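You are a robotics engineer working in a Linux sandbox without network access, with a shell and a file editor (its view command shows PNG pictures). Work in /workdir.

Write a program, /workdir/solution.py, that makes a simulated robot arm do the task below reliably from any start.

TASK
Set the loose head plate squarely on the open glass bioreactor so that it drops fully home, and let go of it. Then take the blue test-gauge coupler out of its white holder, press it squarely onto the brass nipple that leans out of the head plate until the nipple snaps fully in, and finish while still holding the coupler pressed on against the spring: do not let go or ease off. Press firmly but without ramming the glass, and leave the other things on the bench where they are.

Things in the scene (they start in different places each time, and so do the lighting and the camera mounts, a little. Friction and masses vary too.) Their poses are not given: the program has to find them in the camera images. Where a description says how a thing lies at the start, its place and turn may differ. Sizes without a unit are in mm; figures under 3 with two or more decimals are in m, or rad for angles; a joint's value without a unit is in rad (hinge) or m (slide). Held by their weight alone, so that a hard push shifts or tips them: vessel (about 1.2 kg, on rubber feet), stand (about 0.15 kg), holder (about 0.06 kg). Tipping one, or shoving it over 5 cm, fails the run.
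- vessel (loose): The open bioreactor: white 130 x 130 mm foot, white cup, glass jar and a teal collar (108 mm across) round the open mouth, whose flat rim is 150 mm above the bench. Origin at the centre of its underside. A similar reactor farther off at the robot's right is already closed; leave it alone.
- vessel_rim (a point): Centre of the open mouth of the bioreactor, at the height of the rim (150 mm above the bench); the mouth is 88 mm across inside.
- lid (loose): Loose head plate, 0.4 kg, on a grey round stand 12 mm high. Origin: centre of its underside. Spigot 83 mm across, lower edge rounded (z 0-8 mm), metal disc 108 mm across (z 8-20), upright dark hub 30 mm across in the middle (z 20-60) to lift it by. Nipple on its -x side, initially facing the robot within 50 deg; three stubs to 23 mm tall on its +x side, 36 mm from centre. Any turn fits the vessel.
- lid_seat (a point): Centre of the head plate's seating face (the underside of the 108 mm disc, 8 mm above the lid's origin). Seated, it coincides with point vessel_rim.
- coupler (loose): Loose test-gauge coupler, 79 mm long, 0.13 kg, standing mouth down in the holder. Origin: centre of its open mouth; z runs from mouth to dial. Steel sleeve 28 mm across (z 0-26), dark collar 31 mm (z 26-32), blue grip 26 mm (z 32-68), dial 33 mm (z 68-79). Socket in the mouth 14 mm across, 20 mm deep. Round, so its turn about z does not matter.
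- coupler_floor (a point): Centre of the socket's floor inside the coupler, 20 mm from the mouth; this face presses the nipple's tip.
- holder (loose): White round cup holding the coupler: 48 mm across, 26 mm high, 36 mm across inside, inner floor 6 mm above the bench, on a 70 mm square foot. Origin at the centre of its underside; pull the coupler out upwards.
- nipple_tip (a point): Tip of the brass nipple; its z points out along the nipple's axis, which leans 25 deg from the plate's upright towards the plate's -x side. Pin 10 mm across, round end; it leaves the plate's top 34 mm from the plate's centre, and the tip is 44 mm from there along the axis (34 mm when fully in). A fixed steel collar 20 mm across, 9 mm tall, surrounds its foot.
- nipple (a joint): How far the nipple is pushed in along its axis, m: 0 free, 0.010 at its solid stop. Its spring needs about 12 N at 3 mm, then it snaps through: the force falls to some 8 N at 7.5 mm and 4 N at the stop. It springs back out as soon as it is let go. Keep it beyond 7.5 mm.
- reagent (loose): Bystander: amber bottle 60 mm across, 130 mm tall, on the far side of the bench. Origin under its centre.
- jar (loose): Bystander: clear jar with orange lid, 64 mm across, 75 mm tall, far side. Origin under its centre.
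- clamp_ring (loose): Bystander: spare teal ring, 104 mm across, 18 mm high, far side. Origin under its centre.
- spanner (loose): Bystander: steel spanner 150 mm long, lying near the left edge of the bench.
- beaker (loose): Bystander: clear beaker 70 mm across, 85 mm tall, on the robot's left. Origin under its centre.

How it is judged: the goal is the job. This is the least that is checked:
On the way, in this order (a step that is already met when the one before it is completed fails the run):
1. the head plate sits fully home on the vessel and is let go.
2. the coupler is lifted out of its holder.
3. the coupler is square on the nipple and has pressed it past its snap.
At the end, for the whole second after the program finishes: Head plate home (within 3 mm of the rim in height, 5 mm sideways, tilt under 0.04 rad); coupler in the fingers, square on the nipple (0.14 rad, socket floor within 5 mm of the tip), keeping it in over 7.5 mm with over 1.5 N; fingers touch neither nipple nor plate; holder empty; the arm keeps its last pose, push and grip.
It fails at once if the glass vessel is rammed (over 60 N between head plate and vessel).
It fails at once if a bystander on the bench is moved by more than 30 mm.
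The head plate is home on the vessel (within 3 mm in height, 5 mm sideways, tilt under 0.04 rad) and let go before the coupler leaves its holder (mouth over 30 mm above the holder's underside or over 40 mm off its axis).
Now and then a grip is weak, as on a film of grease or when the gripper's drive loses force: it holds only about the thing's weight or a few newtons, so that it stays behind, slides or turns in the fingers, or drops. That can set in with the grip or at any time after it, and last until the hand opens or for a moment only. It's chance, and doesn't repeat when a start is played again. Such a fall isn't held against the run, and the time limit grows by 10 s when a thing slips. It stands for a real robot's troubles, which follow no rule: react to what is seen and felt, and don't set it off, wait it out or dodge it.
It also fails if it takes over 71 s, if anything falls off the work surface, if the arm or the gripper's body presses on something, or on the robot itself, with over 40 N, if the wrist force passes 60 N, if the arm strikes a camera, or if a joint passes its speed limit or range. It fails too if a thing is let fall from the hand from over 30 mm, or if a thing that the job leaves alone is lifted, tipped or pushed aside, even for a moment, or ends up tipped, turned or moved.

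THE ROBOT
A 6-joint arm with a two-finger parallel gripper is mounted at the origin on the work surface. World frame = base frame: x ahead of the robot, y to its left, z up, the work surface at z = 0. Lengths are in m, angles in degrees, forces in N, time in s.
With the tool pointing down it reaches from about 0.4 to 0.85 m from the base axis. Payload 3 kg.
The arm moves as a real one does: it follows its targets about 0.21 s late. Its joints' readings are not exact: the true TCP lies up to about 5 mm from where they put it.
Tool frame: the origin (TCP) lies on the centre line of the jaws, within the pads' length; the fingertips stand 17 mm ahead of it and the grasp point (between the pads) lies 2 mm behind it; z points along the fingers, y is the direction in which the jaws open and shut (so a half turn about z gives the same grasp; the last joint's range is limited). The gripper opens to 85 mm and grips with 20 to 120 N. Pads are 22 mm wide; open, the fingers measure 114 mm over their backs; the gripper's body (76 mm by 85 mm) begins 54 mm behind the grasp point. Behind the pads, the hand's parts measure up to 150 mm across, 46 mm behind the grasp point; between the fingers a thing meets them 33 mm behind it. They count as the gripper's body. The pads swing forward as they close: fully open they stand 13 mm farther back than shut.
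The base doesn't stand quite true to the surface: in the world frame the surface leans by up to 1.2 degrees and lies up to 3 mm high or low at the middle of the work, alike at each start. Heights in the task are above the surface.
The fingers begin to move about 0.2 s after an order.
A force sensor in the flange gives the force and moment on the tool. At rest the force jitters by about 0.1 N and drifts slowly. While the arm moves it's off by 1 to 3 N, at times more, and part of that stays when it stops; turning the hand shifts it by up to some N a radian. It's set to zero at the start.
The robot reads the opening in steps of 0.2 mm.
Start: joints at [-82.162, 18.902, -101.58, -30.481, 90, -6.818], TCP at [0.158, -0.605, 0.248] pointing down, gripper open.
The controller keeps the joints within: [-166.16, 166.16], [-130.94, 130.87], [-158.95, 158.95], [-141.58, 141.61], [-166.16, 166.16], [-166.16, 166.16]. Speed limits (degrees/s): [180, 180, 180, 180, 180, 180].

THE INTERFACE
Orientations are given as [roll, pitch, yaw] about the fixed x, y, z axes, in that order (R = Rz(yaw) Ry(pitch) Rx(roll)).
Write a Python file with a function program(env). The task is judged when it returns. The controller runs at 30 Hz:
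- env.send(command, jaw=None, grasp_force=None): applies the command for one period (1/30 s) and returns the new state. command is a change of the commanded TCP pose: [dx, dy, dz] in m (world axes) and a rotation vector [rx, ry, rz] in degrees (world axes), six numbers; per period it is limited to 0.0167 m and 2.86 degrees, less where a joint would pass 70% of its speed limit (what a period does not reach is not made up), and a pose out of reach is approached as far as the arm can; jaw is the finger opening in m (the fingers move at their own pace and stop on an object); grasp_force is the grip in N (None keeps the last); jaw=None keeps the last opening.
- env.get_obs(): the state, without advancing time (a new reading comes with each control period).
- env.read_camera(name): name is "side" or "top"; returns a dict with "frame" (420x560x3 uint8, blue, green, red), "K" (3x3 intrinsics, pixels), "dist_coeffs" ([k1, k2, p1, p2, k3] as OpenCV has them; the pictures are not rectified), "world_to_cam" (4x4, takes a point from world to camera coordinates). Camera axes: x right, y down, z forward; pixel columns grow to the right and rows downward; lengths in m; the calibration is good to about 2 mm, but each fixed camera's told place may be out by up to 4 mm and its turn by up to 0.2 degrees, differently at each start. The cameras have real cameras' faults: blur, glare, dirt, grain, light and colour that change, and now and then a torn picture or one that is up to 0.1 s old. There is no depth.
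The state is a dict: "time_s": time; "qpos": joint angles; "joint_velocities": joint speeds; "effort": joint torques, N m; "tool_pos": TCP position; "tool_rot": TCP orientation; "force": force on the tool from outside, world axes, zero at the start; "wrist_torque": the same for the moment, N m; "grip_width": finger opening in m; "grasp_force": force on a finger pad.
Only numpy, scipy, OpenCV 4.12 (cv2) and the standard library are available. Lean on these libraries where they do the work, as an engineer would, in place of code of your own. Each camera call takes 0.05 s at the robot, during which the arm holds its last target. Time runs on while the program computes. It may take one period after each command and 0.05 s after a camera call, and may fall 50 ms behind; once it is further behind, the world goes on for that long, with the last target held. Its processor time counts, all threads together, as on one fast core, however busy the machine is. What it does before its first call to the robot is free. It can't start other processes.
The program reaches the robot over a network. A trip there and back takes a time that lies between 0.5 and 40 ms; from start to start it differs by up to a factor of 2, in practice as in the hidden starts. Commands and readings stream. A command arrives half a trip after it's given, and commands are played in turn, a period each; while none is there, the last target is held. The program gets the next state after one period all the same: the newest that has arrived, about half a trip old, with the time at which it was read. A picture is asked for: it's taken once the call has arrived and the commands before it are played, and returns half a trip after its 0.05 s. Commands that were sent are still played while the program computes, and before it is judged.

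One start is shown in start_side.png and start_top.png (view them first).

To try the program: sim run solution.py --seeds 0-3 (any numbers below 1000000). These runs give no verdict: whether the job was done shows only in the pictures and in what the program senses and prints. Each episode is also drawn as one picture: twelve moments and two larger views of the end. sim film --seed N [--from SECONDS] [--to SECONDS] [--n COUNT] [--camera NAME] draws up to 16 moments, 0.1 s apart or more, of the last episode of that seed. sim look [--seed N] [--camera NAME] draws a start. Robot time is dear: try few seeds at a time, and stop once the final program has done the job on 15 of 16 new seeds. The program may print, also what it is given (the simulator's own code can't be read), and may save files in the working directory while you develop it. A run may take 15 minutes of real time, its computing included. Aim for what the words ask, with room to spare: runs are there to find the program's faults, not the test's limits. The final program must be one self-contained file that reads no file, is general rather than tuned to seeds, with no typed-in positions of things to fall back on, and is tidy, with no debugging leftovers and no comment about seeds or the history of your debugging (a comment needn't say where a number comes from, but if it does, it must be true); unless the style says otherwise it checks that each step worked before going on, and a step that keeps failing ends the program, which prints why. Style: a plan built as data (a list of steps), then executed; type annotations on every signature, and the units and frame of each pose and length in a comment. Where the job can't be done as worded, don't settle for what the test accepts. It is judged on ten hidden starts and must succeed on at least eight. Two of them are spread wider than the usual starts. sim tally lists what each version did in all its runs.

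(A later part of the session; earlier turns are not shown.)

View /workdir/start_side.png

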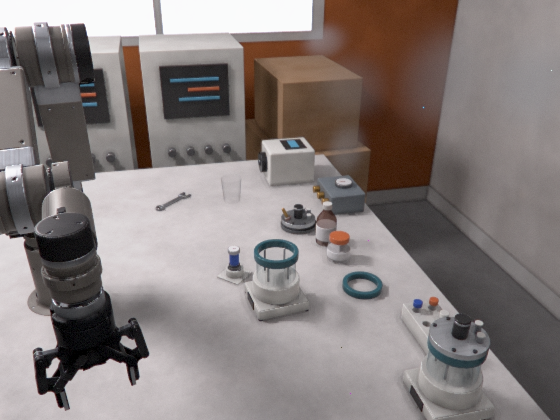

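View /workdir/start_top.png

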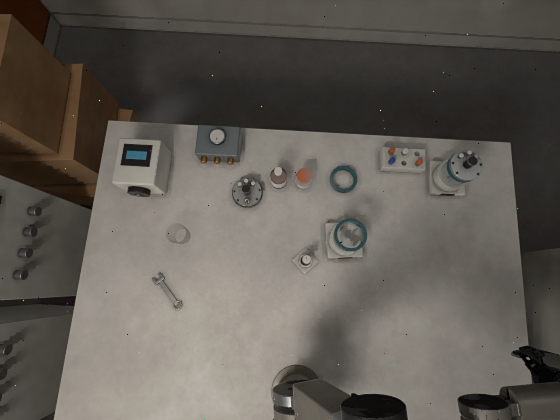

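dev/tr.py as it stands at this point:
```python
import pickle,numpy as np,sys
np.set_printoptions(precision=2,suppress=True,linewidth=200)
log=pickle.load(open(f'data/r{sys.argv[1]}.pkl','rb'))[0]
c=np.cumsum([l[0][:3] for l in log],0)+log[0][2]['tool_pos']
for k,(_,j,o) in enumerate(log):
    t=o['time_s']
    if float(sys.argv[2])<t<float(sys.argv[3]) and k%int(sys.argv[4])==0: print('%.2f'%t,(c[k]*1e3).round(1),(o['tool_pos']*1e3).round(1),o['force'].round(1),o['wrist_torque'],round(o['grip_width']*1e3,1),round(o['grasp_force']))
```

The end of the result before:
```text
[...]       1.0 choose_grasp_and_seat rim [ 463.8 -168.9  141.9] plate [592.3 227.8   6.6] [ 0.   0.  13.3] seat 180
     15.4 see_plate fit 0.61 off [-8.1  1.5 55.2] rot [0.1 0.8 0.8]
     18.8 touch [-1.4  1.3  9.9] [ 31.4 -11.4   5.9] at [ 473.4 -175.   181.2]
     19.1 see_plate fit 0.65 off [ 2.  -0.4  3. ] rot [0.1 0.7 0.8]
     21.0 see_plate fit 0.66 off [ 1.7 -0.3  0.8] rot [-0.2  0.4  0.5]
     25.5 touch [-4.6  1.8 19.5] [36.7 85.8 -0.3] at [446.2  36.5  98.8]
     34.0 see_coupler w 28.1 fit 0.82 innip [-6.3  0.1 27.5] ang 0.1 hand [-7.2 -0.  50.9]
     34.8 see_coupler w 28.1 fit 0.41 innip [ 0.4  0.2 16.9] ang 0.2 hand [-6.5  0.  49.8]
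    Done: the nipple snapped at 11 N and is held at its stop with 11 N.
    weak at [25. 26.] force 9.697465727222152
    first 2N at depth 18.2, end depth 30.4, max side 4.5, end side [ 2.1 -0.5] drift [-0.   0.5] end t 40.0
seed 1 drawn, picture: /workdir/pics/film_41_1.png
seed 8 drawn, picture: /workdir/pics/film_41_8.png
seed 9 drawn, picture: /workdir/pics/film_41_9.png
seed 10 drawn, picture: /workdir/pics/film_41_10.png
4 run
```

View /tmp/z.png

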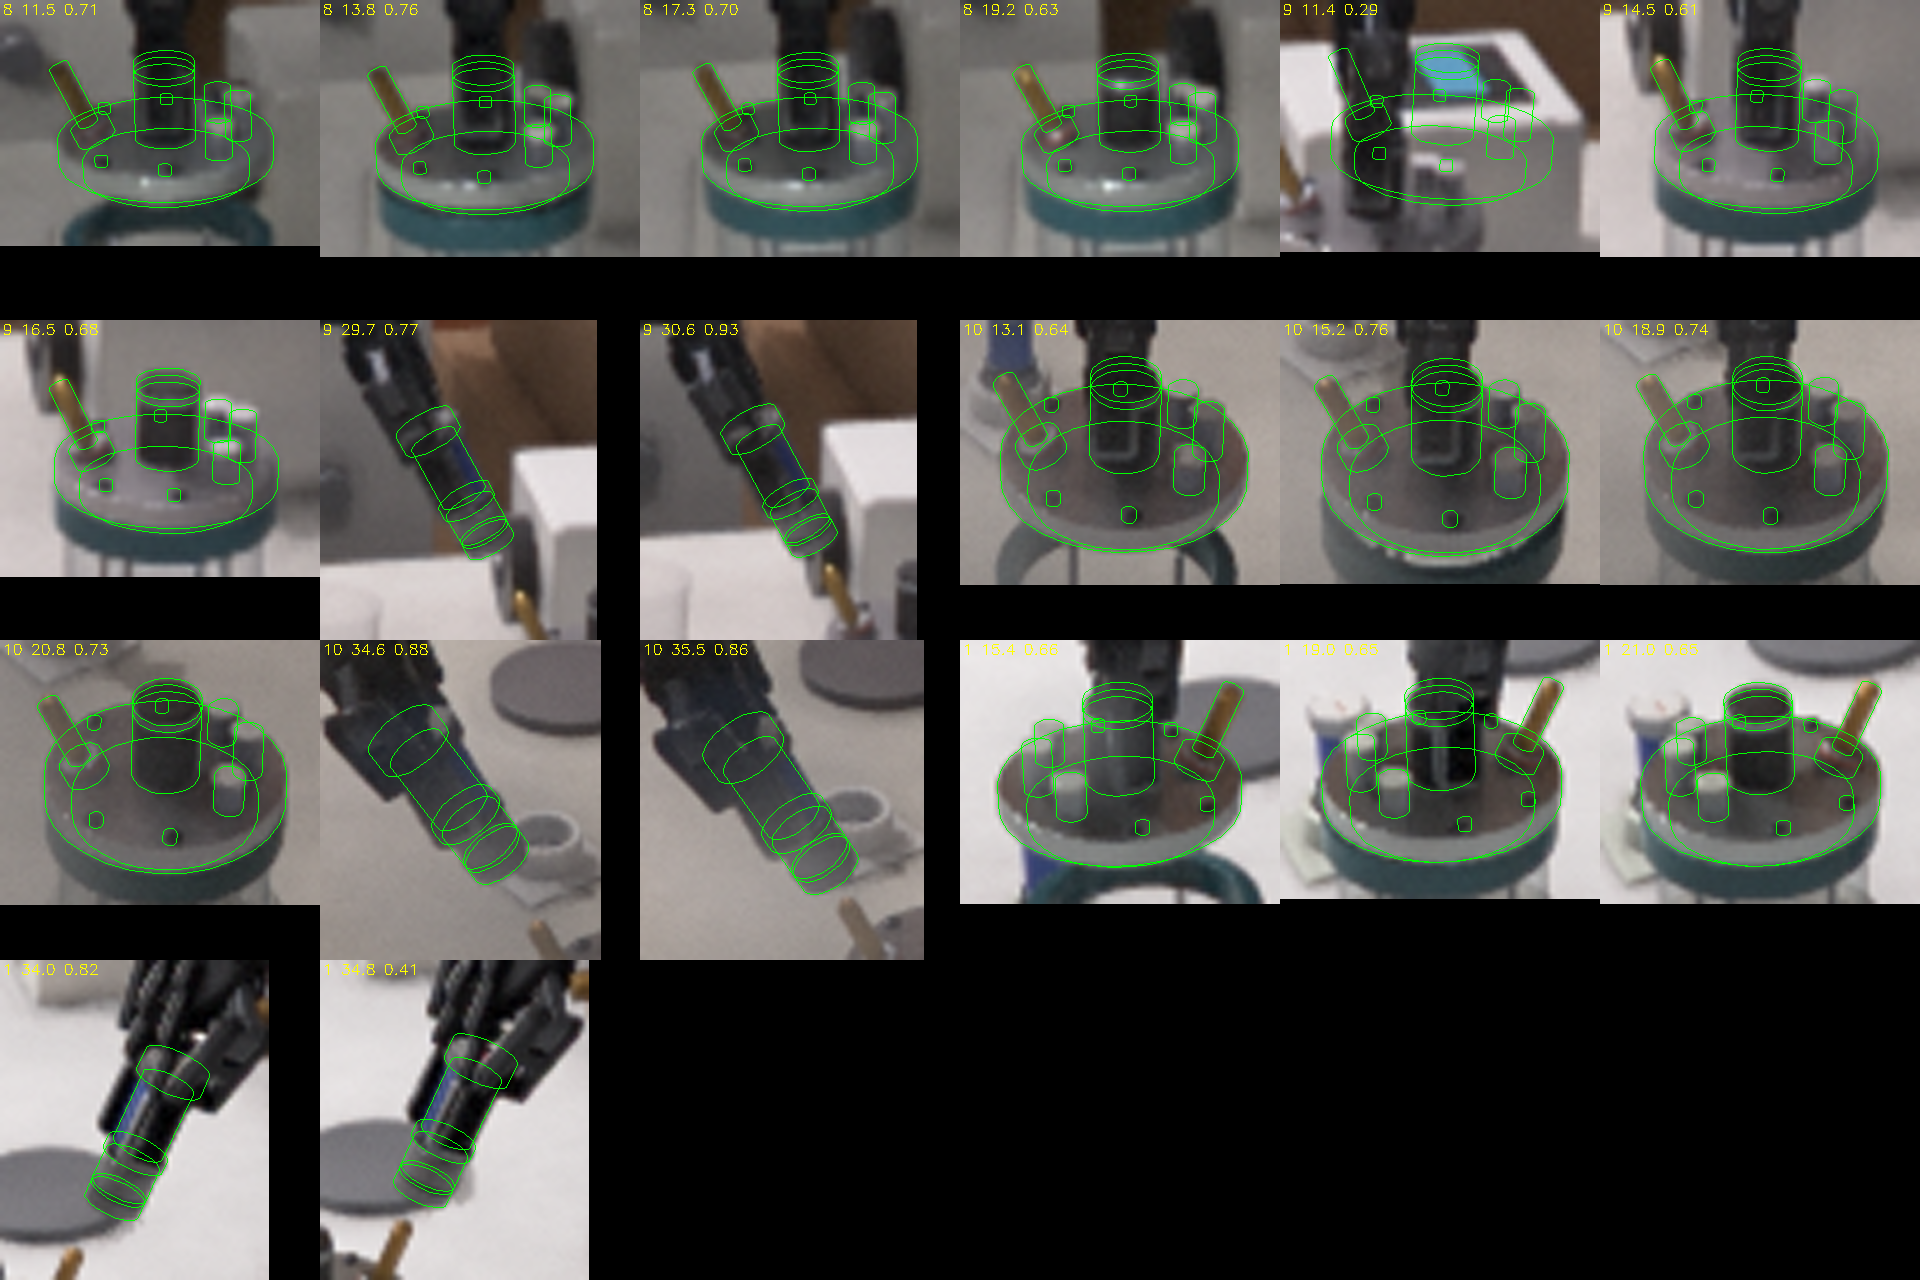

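```bash
cd /workdir; python3 dev/tr.py 8 23.5 29 3 | cut -c1-140; echo; python3 dev/tr.py 9 23.2 25 2; echo;  python3 dev/tr.py 8 11.5 12.8 3; sim film --seed 8 --from 25.5 --to 28.4 --n 8
```

```text
23.57 [426.7 -89.1  97.5] [426.5 -89.7 100.2] [ 1.6 -0.6  0.7] [ 0.01 -0.   -0.03] 0.0 0
23.68 [426.7 -89.1  96.5] [426.5 -89.8  99.2] [ 1.7 -0.6  0.6] [ 0.01  0.   -0.03] 0.0 0
23.77 [426.7 -89.1  95.5] [426.5 -89.8  98.1] [ 1.7 -0.5  0.4] [ 0.01 -0.01 -0.02] 0.0 0
23.88 [426.7 -89.1  95.8] [426.9 -89.9  97.6] [-0.1 -0.7 11.1] [ 0.1   0.28 -0.03] 0.0 5
23.98 [426.7 -89.1  95.8] [427.5 -90.1  97.6] [-1.9 -0.  19.8] [ 0.2   0.71 -0.03] 0.0 10
24.07 [426.7 -89.1  95.8] [427.5 -90.2  97.6] [-1.8 -0.2 19.9] [ 0.21  0.74 -0.03] 0.0 10
24.18 [426.7 -89.1  96.3] [427.5 -90.2  97.6] [-2.1 -0.2 19.9] [ 0.21  0.74 -0.02] 0.0 10
24.27 [426.7 -89.1 101.9] [427.5 -90.2  97.6] [-1.9 -0.5 19.9] [ 0.2   0.73 -0.02] 0.0 10
24.38 [426.7 -89.1 105.8] [427.2 -90.   98. ] [ 1.4 -0.4 -0.2] [ 0.01 -0.02 -0.03] 0.0 0
24.48 [426.7 -89.1 105.8] [425.4 -89.3  99.8] [ 2.4 -0.6  0.5] [ 0.01 -0.01 -0.04] 0.0 0
24.57 [426.7 -89.1 105.8] [424.7 -89.1 102.2] [ 2.  -0.4 -0.2] [ 0.01 -0.01 -0.04] 0.0 0
24.68 [426.7 -89.1 105.8] [424.4 -88.9 103.6] [ 2.1 -0.9 -0.4] [-0.01 -0.   -0.03] 12.0 0
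24.77 [426.7 -89.1 105.8] [424.3 -88.9 104.3] [ 1.3 -0.8 -0.2] [-0.    0.02 -0.03] 27.1 0
24.88 [426.7 -89.1 105.8] [425.3 -89.3 105.3] [ 2.1 -0.8  0.2] [-0.   -0.01 -0.04] 41.9 0
24.98 [426.7 -89.1 101.3] [425.8 -89.5 105.7] [ 1.9 -0.1 -0.3] [-0.01 -0.01 -0.04] 56.8 0
25.07 [426.7 -89.1  89.3] [425.8 -89.4 105.3] [ 1.3  0.4 -0.9] [ 0.02  0.06 -0.03] 62.0 0
25.18 [426.7 -89.1  74.6] [427.7 -90.2 101.2] [ 1.6 -0.1  0.6] [-0.   -0.   -0.02] 62.0 0
25.27 [426.7 -89.1  62.7] [429.9 -91.1  92.1] [3.1 0.2 1.4] [ 0.01 -0.01 -0.02] 62.0 0
25.38 [426.7 -89.1  58.1] [431.2 -91.6  80.8] [ 2.7 -0.3  0.4] [ 0.02 -0.02 -0.03] 62.0 0
25.48 [426.7 -89.1  58.1] [430.9 -91.5  70.9] [ 1.9  0.5 -0.9] [ 0.01  0.   -0.03] 62.0 0
25.57 [426.7 -89.1  58.1] [430.3 -91.2  65.4] [ 2.  -1.3 -0. ] [ 0.01 -0.   -0.03] 62.0 0
25.68 [426.7 -89.1  58.1] [428.9 -90.7  62.2] [ 1.9 -0.9  0.6] [ 0.01 -0.   -0.04] 62.0 0
25.77 [426.7 -89.1  58.1] [428.  -90.3  60.5] [ 1.8 -0.2 -0.1] [ 0.   -0.01 -0.03] 62.0 0
25.88 [426.7 -89.1  58.1] [427.4 -90.1  59.6] [ 2.3 -0.8  0.2] [ 0.    0.   -0.04] 62.0 0
25.98 [426.7 -89.1  57.3] [427.  -90.   59.2] [ 2.  -0.8  0.6] [ 0.01 -0.01 -0.04] 62.0 0
26.07 [426.7 -89.1  56.1] [426.8 -89.9  58.7] [ 2.  -1.   0.4] [ 0.01 -0.01 -0.03] 62.0 0
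26.18 [426.7 -89.1  54.9] [426.7 -89.8  57.9] [ 1.6 -0.7  0.7] [ 0.01 -0.   -0.03] 62.0 0
26.27 [426.7 -89.1  53.7] [426.6 -89.8  56.8] [ 2.2 -0.8  0.3] [ 0.01 -0.01 -0.03] 62.0 0
26.38 [426.7 -89.1  52.5] [426.5 -89.8  55.6] [ 2.7 -0.7  0. ] [ 0.02 -0.01 -0.04] 62.0 0
26.48 [426.7 -89.1  51.3] [426.4 -89.7  54.4] [ 2.2 -0.6  0.6] [ 0.01 -0.01 -0.04] 62.0 0
26.57 [426.7 -89.1  50.1] [426.3 -89.7  53.1] [ 1.4 -0.   0.4] [ 0.01 -0.01 -0.03] 62.0 0
26.68 [426.7 -89.1  48.9] [426.2 -89.6  51.9] [ 1.9 -0.3  0.4] [ 0.01 -0.01 -0.04] 62.0 0
26.77 [426.7 -89.1  47.7] [426.1 -89.6  50.6] [ 1.4 -0.2  0.5] [ 0.01 -0.01 -0.03] 62.0 0
26.88 [426.7 -89.1  47.7] [425.9 -89.5  49.4] [1.6 0.  0.5] [ 0.01 -0.01 -0.03] 62.0 0
26.98 [426.7 -89.1  47.7] [425.8 -89.5  48.6] [ 1.7 -0.7  0.4] [ 0.01 -0.01 -0.03] 62.0 0
27.07 [426.7 -89.1  47.7] [425.8 -89.4  48.2] [ 1.5 -0.9  0.8] [ 0.   -0.   -0.02] 62.0 0
27.18 [426.7 -89.1  47.7] [425.8 -89.4  48. ] [ 1.8 -0.6  0.5] [ 0.01 -0.01 -0.02] 62.0 0
27.27 [426.7 -89.1  47.7] [425.8 -89.4  48. ] [ 1.6 -0.5  0.5] [ 0.02 -0.01 -0.03] 62.0 0
27.38 [426.7 -89.1  47.7] [425.8 -89.5  48. ] [ 1.9 -0.9  0.4] [ 0.01 -0.01 -0.03] 50.1 0
27.48 [426.7 -89.1  47.7] [425.8 -89.5  48. ] [ 1.8 -0.4  0.6] [ 0.   -0.   -0.02] 41.9 0
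27.57 [426.7 -89.1  47.7] [425.8 -89.3  48. ] [ 1.3 -0.8 -0.1] [ 0.01  0.01 -0.03] 37.4 0
27.68 [426.7 -89.1  47.7] [425.8 -89.3  48. ] [ 1.8 -0.6  1. ] [-0.   -0.02 -0.04] 32.9 0
27.77 [426.7 -89.1  47.7] [426.  -89.4  48.2] [-0.6  1.5 11.6] [ 0.44  0.35 -0.01] 28.9 36
27.88 [426.7 -89.1  47.7] [426.1 -89.4  48.3] [-1.5  0.9 12. ] [ 0.36  0.64 -0.02] 27.9 78
27.98 [426.7 -89.1  47.7] [426.1 -89.4  48.3] [-1.4  0.7 12. ] [ 0.36  0.63 -0.02] 27.9 78
28.07 [426.7 -89.1  48. ] [426.1 -89.4  48.3] [-1.5  1.1 12.1] [ 0.37  0.63 -0.01] 27.9 78
28.18 [426.7 -89.1  51.4] [426.1 -89.4  48.3] [-1.3  1.1 12.2] [ 0.35  0.63 -0.01] 27.9 78
28.27 [426.7 -89.1  58.2] [426.2 -89.5  48.6] [ 4.4 -1.2 -3. ] [-0.1  -0.22 -0.03] 27.9 79

23.27 [502.3 -32.9  54.8] [502.2 -33.7  58. ] [0.2 1.6 0.1] [ 0.01 -0.01 -0.01] 62.0 0
23.33 [502.3 -32.9  54. ] [502.2 -33.7  57.3] [0.1 1.9 0. ] [-0.   -0.   -0.01] 62.0 0
23.40 [502.3 -32.9  53.2] [502.2 -33.6  56.5] [-0.2  2.4  0.1] [-0.   -0.01 -0.  ] 62.0 0
23.47 [502.3 -32.9  52.4] [502.1 -33.6  55.7] [ 0.1  2.  -0.1] [-0.02 -0.01 -0.01] 62.0 0
23.53 [502.3 -32.9  51.6] [502.1 -33.6  54.8] [0.8 1.5 0.4] [-0.01 -0.    0.  ] 62.0 0
23.60 [502.3 -32.9  50.8] [502.  -33.6  54. ] [-0.3  1.6  0. ] [-0.01 -0.   -0.  ] 62.0 0
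23.67 [502.3 -32.9  50. ] [502.  -33.6  53.2] [0.1 1.9 0.2] [-0.01 -0.   -0.01] 62.0 0
23.73 [502.3 -32.9  49.2] [501.9 -33.6  52.3] [-0.3  1.2 -0.1] [-0.03 -0.   -0.  ] 62.0 0
23.80 [502.3 -32.9  49.2] [501.9 -33.3  51.5] [-0.1  1.7 -0.4] [-0.01 -0.01  0.  ] 62.0 0
23.87 [502.3 -32.9  49.2] [501.8 -33.3  50.7] [-0.3  1.4  0.2] [-0.01 -0.01 -0.  ] 62.0 0
23.93 [502.3 -32.9  49.2] [501.7 -33.3  50.2] [-0.1  1.4 -0. ] [-0.   -0.01  0.  ] 62.0 0
24.00 [502.3 -32.9  49.2] [501.7 -33.3  49.8] [-0.1  1.4 -0.1] [-0.01 -0.01 -0.  ] 62.0 0
24.07 [502.3 -32.9  49.2] [501.7 -33.3  49.7] [-0.1  1.4  0.3] [-0.01 -0.01  0.  ] 62.0 0
24.13 [502.3 -32.9  49.2] [501.7 -33.3  49.6] [-0.3  1.5  0.2] [-0.01 -0.01  0.  ] 62.0 0
24.20 [502.3 -32.9  49.2] [501.7 -33.3  49.5] [-0.1  1.5  0.1] [-0.01 -0.01  0.  ] 62.0 0
24.27 [502.3 -32.9  49.2] [501.7 -33.3  49.5] [ 0.1  1.5 -0. ] [-0.   -0.01  0.01] 61.5 0
24.33 [502.3 -32.9  49.2] [501.7 -33.3  49.5] [-0.3  1.2  0.1] [-0.02 -0.02 -0.01] 52.6 0
24.40 [502.3 -32.9  49.2] [501.7 -33.3  49.5] [-0.1  1.3  0.1] [ 0.   -0.01 -0.  ] 44.3 0
24.47 [502.3 -32.9  49.2] [501.7 -33.3  49.5] [ 0.1  1.2 -0. ] [-0.   -0.01  0.01] 41.1 0
24.53 [502.3 -32.9  49.2] [501.7 -33.3  49.5] [-0.   1.4  0. ] [-0.01 -0.   -0.  ] 38.1 0
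24.60 [502.3 -32.9  49.2] [501.7 -33.3  49.5] [0.3 1.2 0. ] [-0.01 -0.01 -0.  ] 35.1 0
24.67 [502.3 -32.9  49.2] [501.7 -33.3  49.5] [0.3 1.4 0.2] [-0.   -0.01 -0.  ] 32.1 0
24.73 [502.3 -32.9  49.2] [501.8 -33.3  49.5] [-0.   3.3 10.7] [ 0.39 -0.04  0.  ] 29.4 20
24.80 [502.3 -32.9  49.2] [502.  -33.3  49.8] [-1.7  2.   8.7] [0.18 0.29 0.01] 28.1 69
24.87 [502.3 -32.9  49.2] [502.  -33.3  49.8] [-1.9  2.2  9.3] [0.17 0.36 0.01] 28.1 70
24.93 [502.3 -32.9  49.2] [502.  -33.3  49.8] [-2.2  1.6  9.4] [0.17 0.36 0.01] 28.1 70

11.57 [552.7 299.6 227.8] [552.8 299.2 230.8] [ 7.8  0.1 -3.5] [ 0.01 -0.04 -0.1 ] 27.9 81
11.67 [552.8 299.5 221.9] [552.8 299.2 230.1] [ 8.2  0.3 -3.9] [ 0.02 -0.02 -0.09] 27.9 81
11.77 [552.8 299.5 214.3] [552.8 299.2 227.1] [ 7.4  0.2 -3. ] [ 0.02 -0.01 -0.09] 27.9 81
11.87 [552.9 299.5 207.6] [552.8 299.2 221.8] [ 7.4  0.  -3.6] [ 0.02 -0.01 -0.1 ] 27.9 81
11.97 [552.9 299.5 204. ] [552.8 299.2 215.3] [ 8.3  0.4 -3.8] [ 0.02 -0.01 -0.1 ] 27.9 81
12.07 [552.9 299.5 203.8] [552.8 299.2 209.7] [ 7.9 -0.3 -4.6] [ 0.01 -0.01 -0.09] 27.9 81
12.17 [552.9 299.5 203.8] [552.8 299.2 206.5] [ 7.1  0.1 -3.7] [ 0.01 -0.02 -0.09] 27.9 81
12.27 [552.9 299.5 203.8] [552.8 299.2 205.2] [ 7.9 -0.  -3.6] [ 0.03 -0.01 -0.1 ] 27.9 81
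12.37 [552.9 299.5 203.8] [552.9 299.2 204.7] [ 7.6  0.1 -3.2] [ 0.03 -0.02 -0.1 ] 27.9 81
12.47 [552.9 299.5 203.8] [552.9 299.2 204.5] [ 7.9  0.1 -3.3] [ 0.03 -0.01 -0.1 ] 27.9 81
12.57 [552.9 299.5 203.5] [552.9 299.2 204.4] [ 7.7  0.1 -3.5] [ 0.02 -0.01 -0.09] 27.9 81
12.67 [552.9 299.5 202.5] [552.9 299.2 204.3] [ 7.9  0.  -3.4] [ 0.02 -0.01 -0.1 ] 27.9 81
12.77 [552.9 299.5 201.5] [552.9 299.2 203.8] [ 7.9  0.2 -3.5] [ 0.02 -0.01 -0.1 ] 27.9 81
picture: /workdir/pics/part_0_8.png
```

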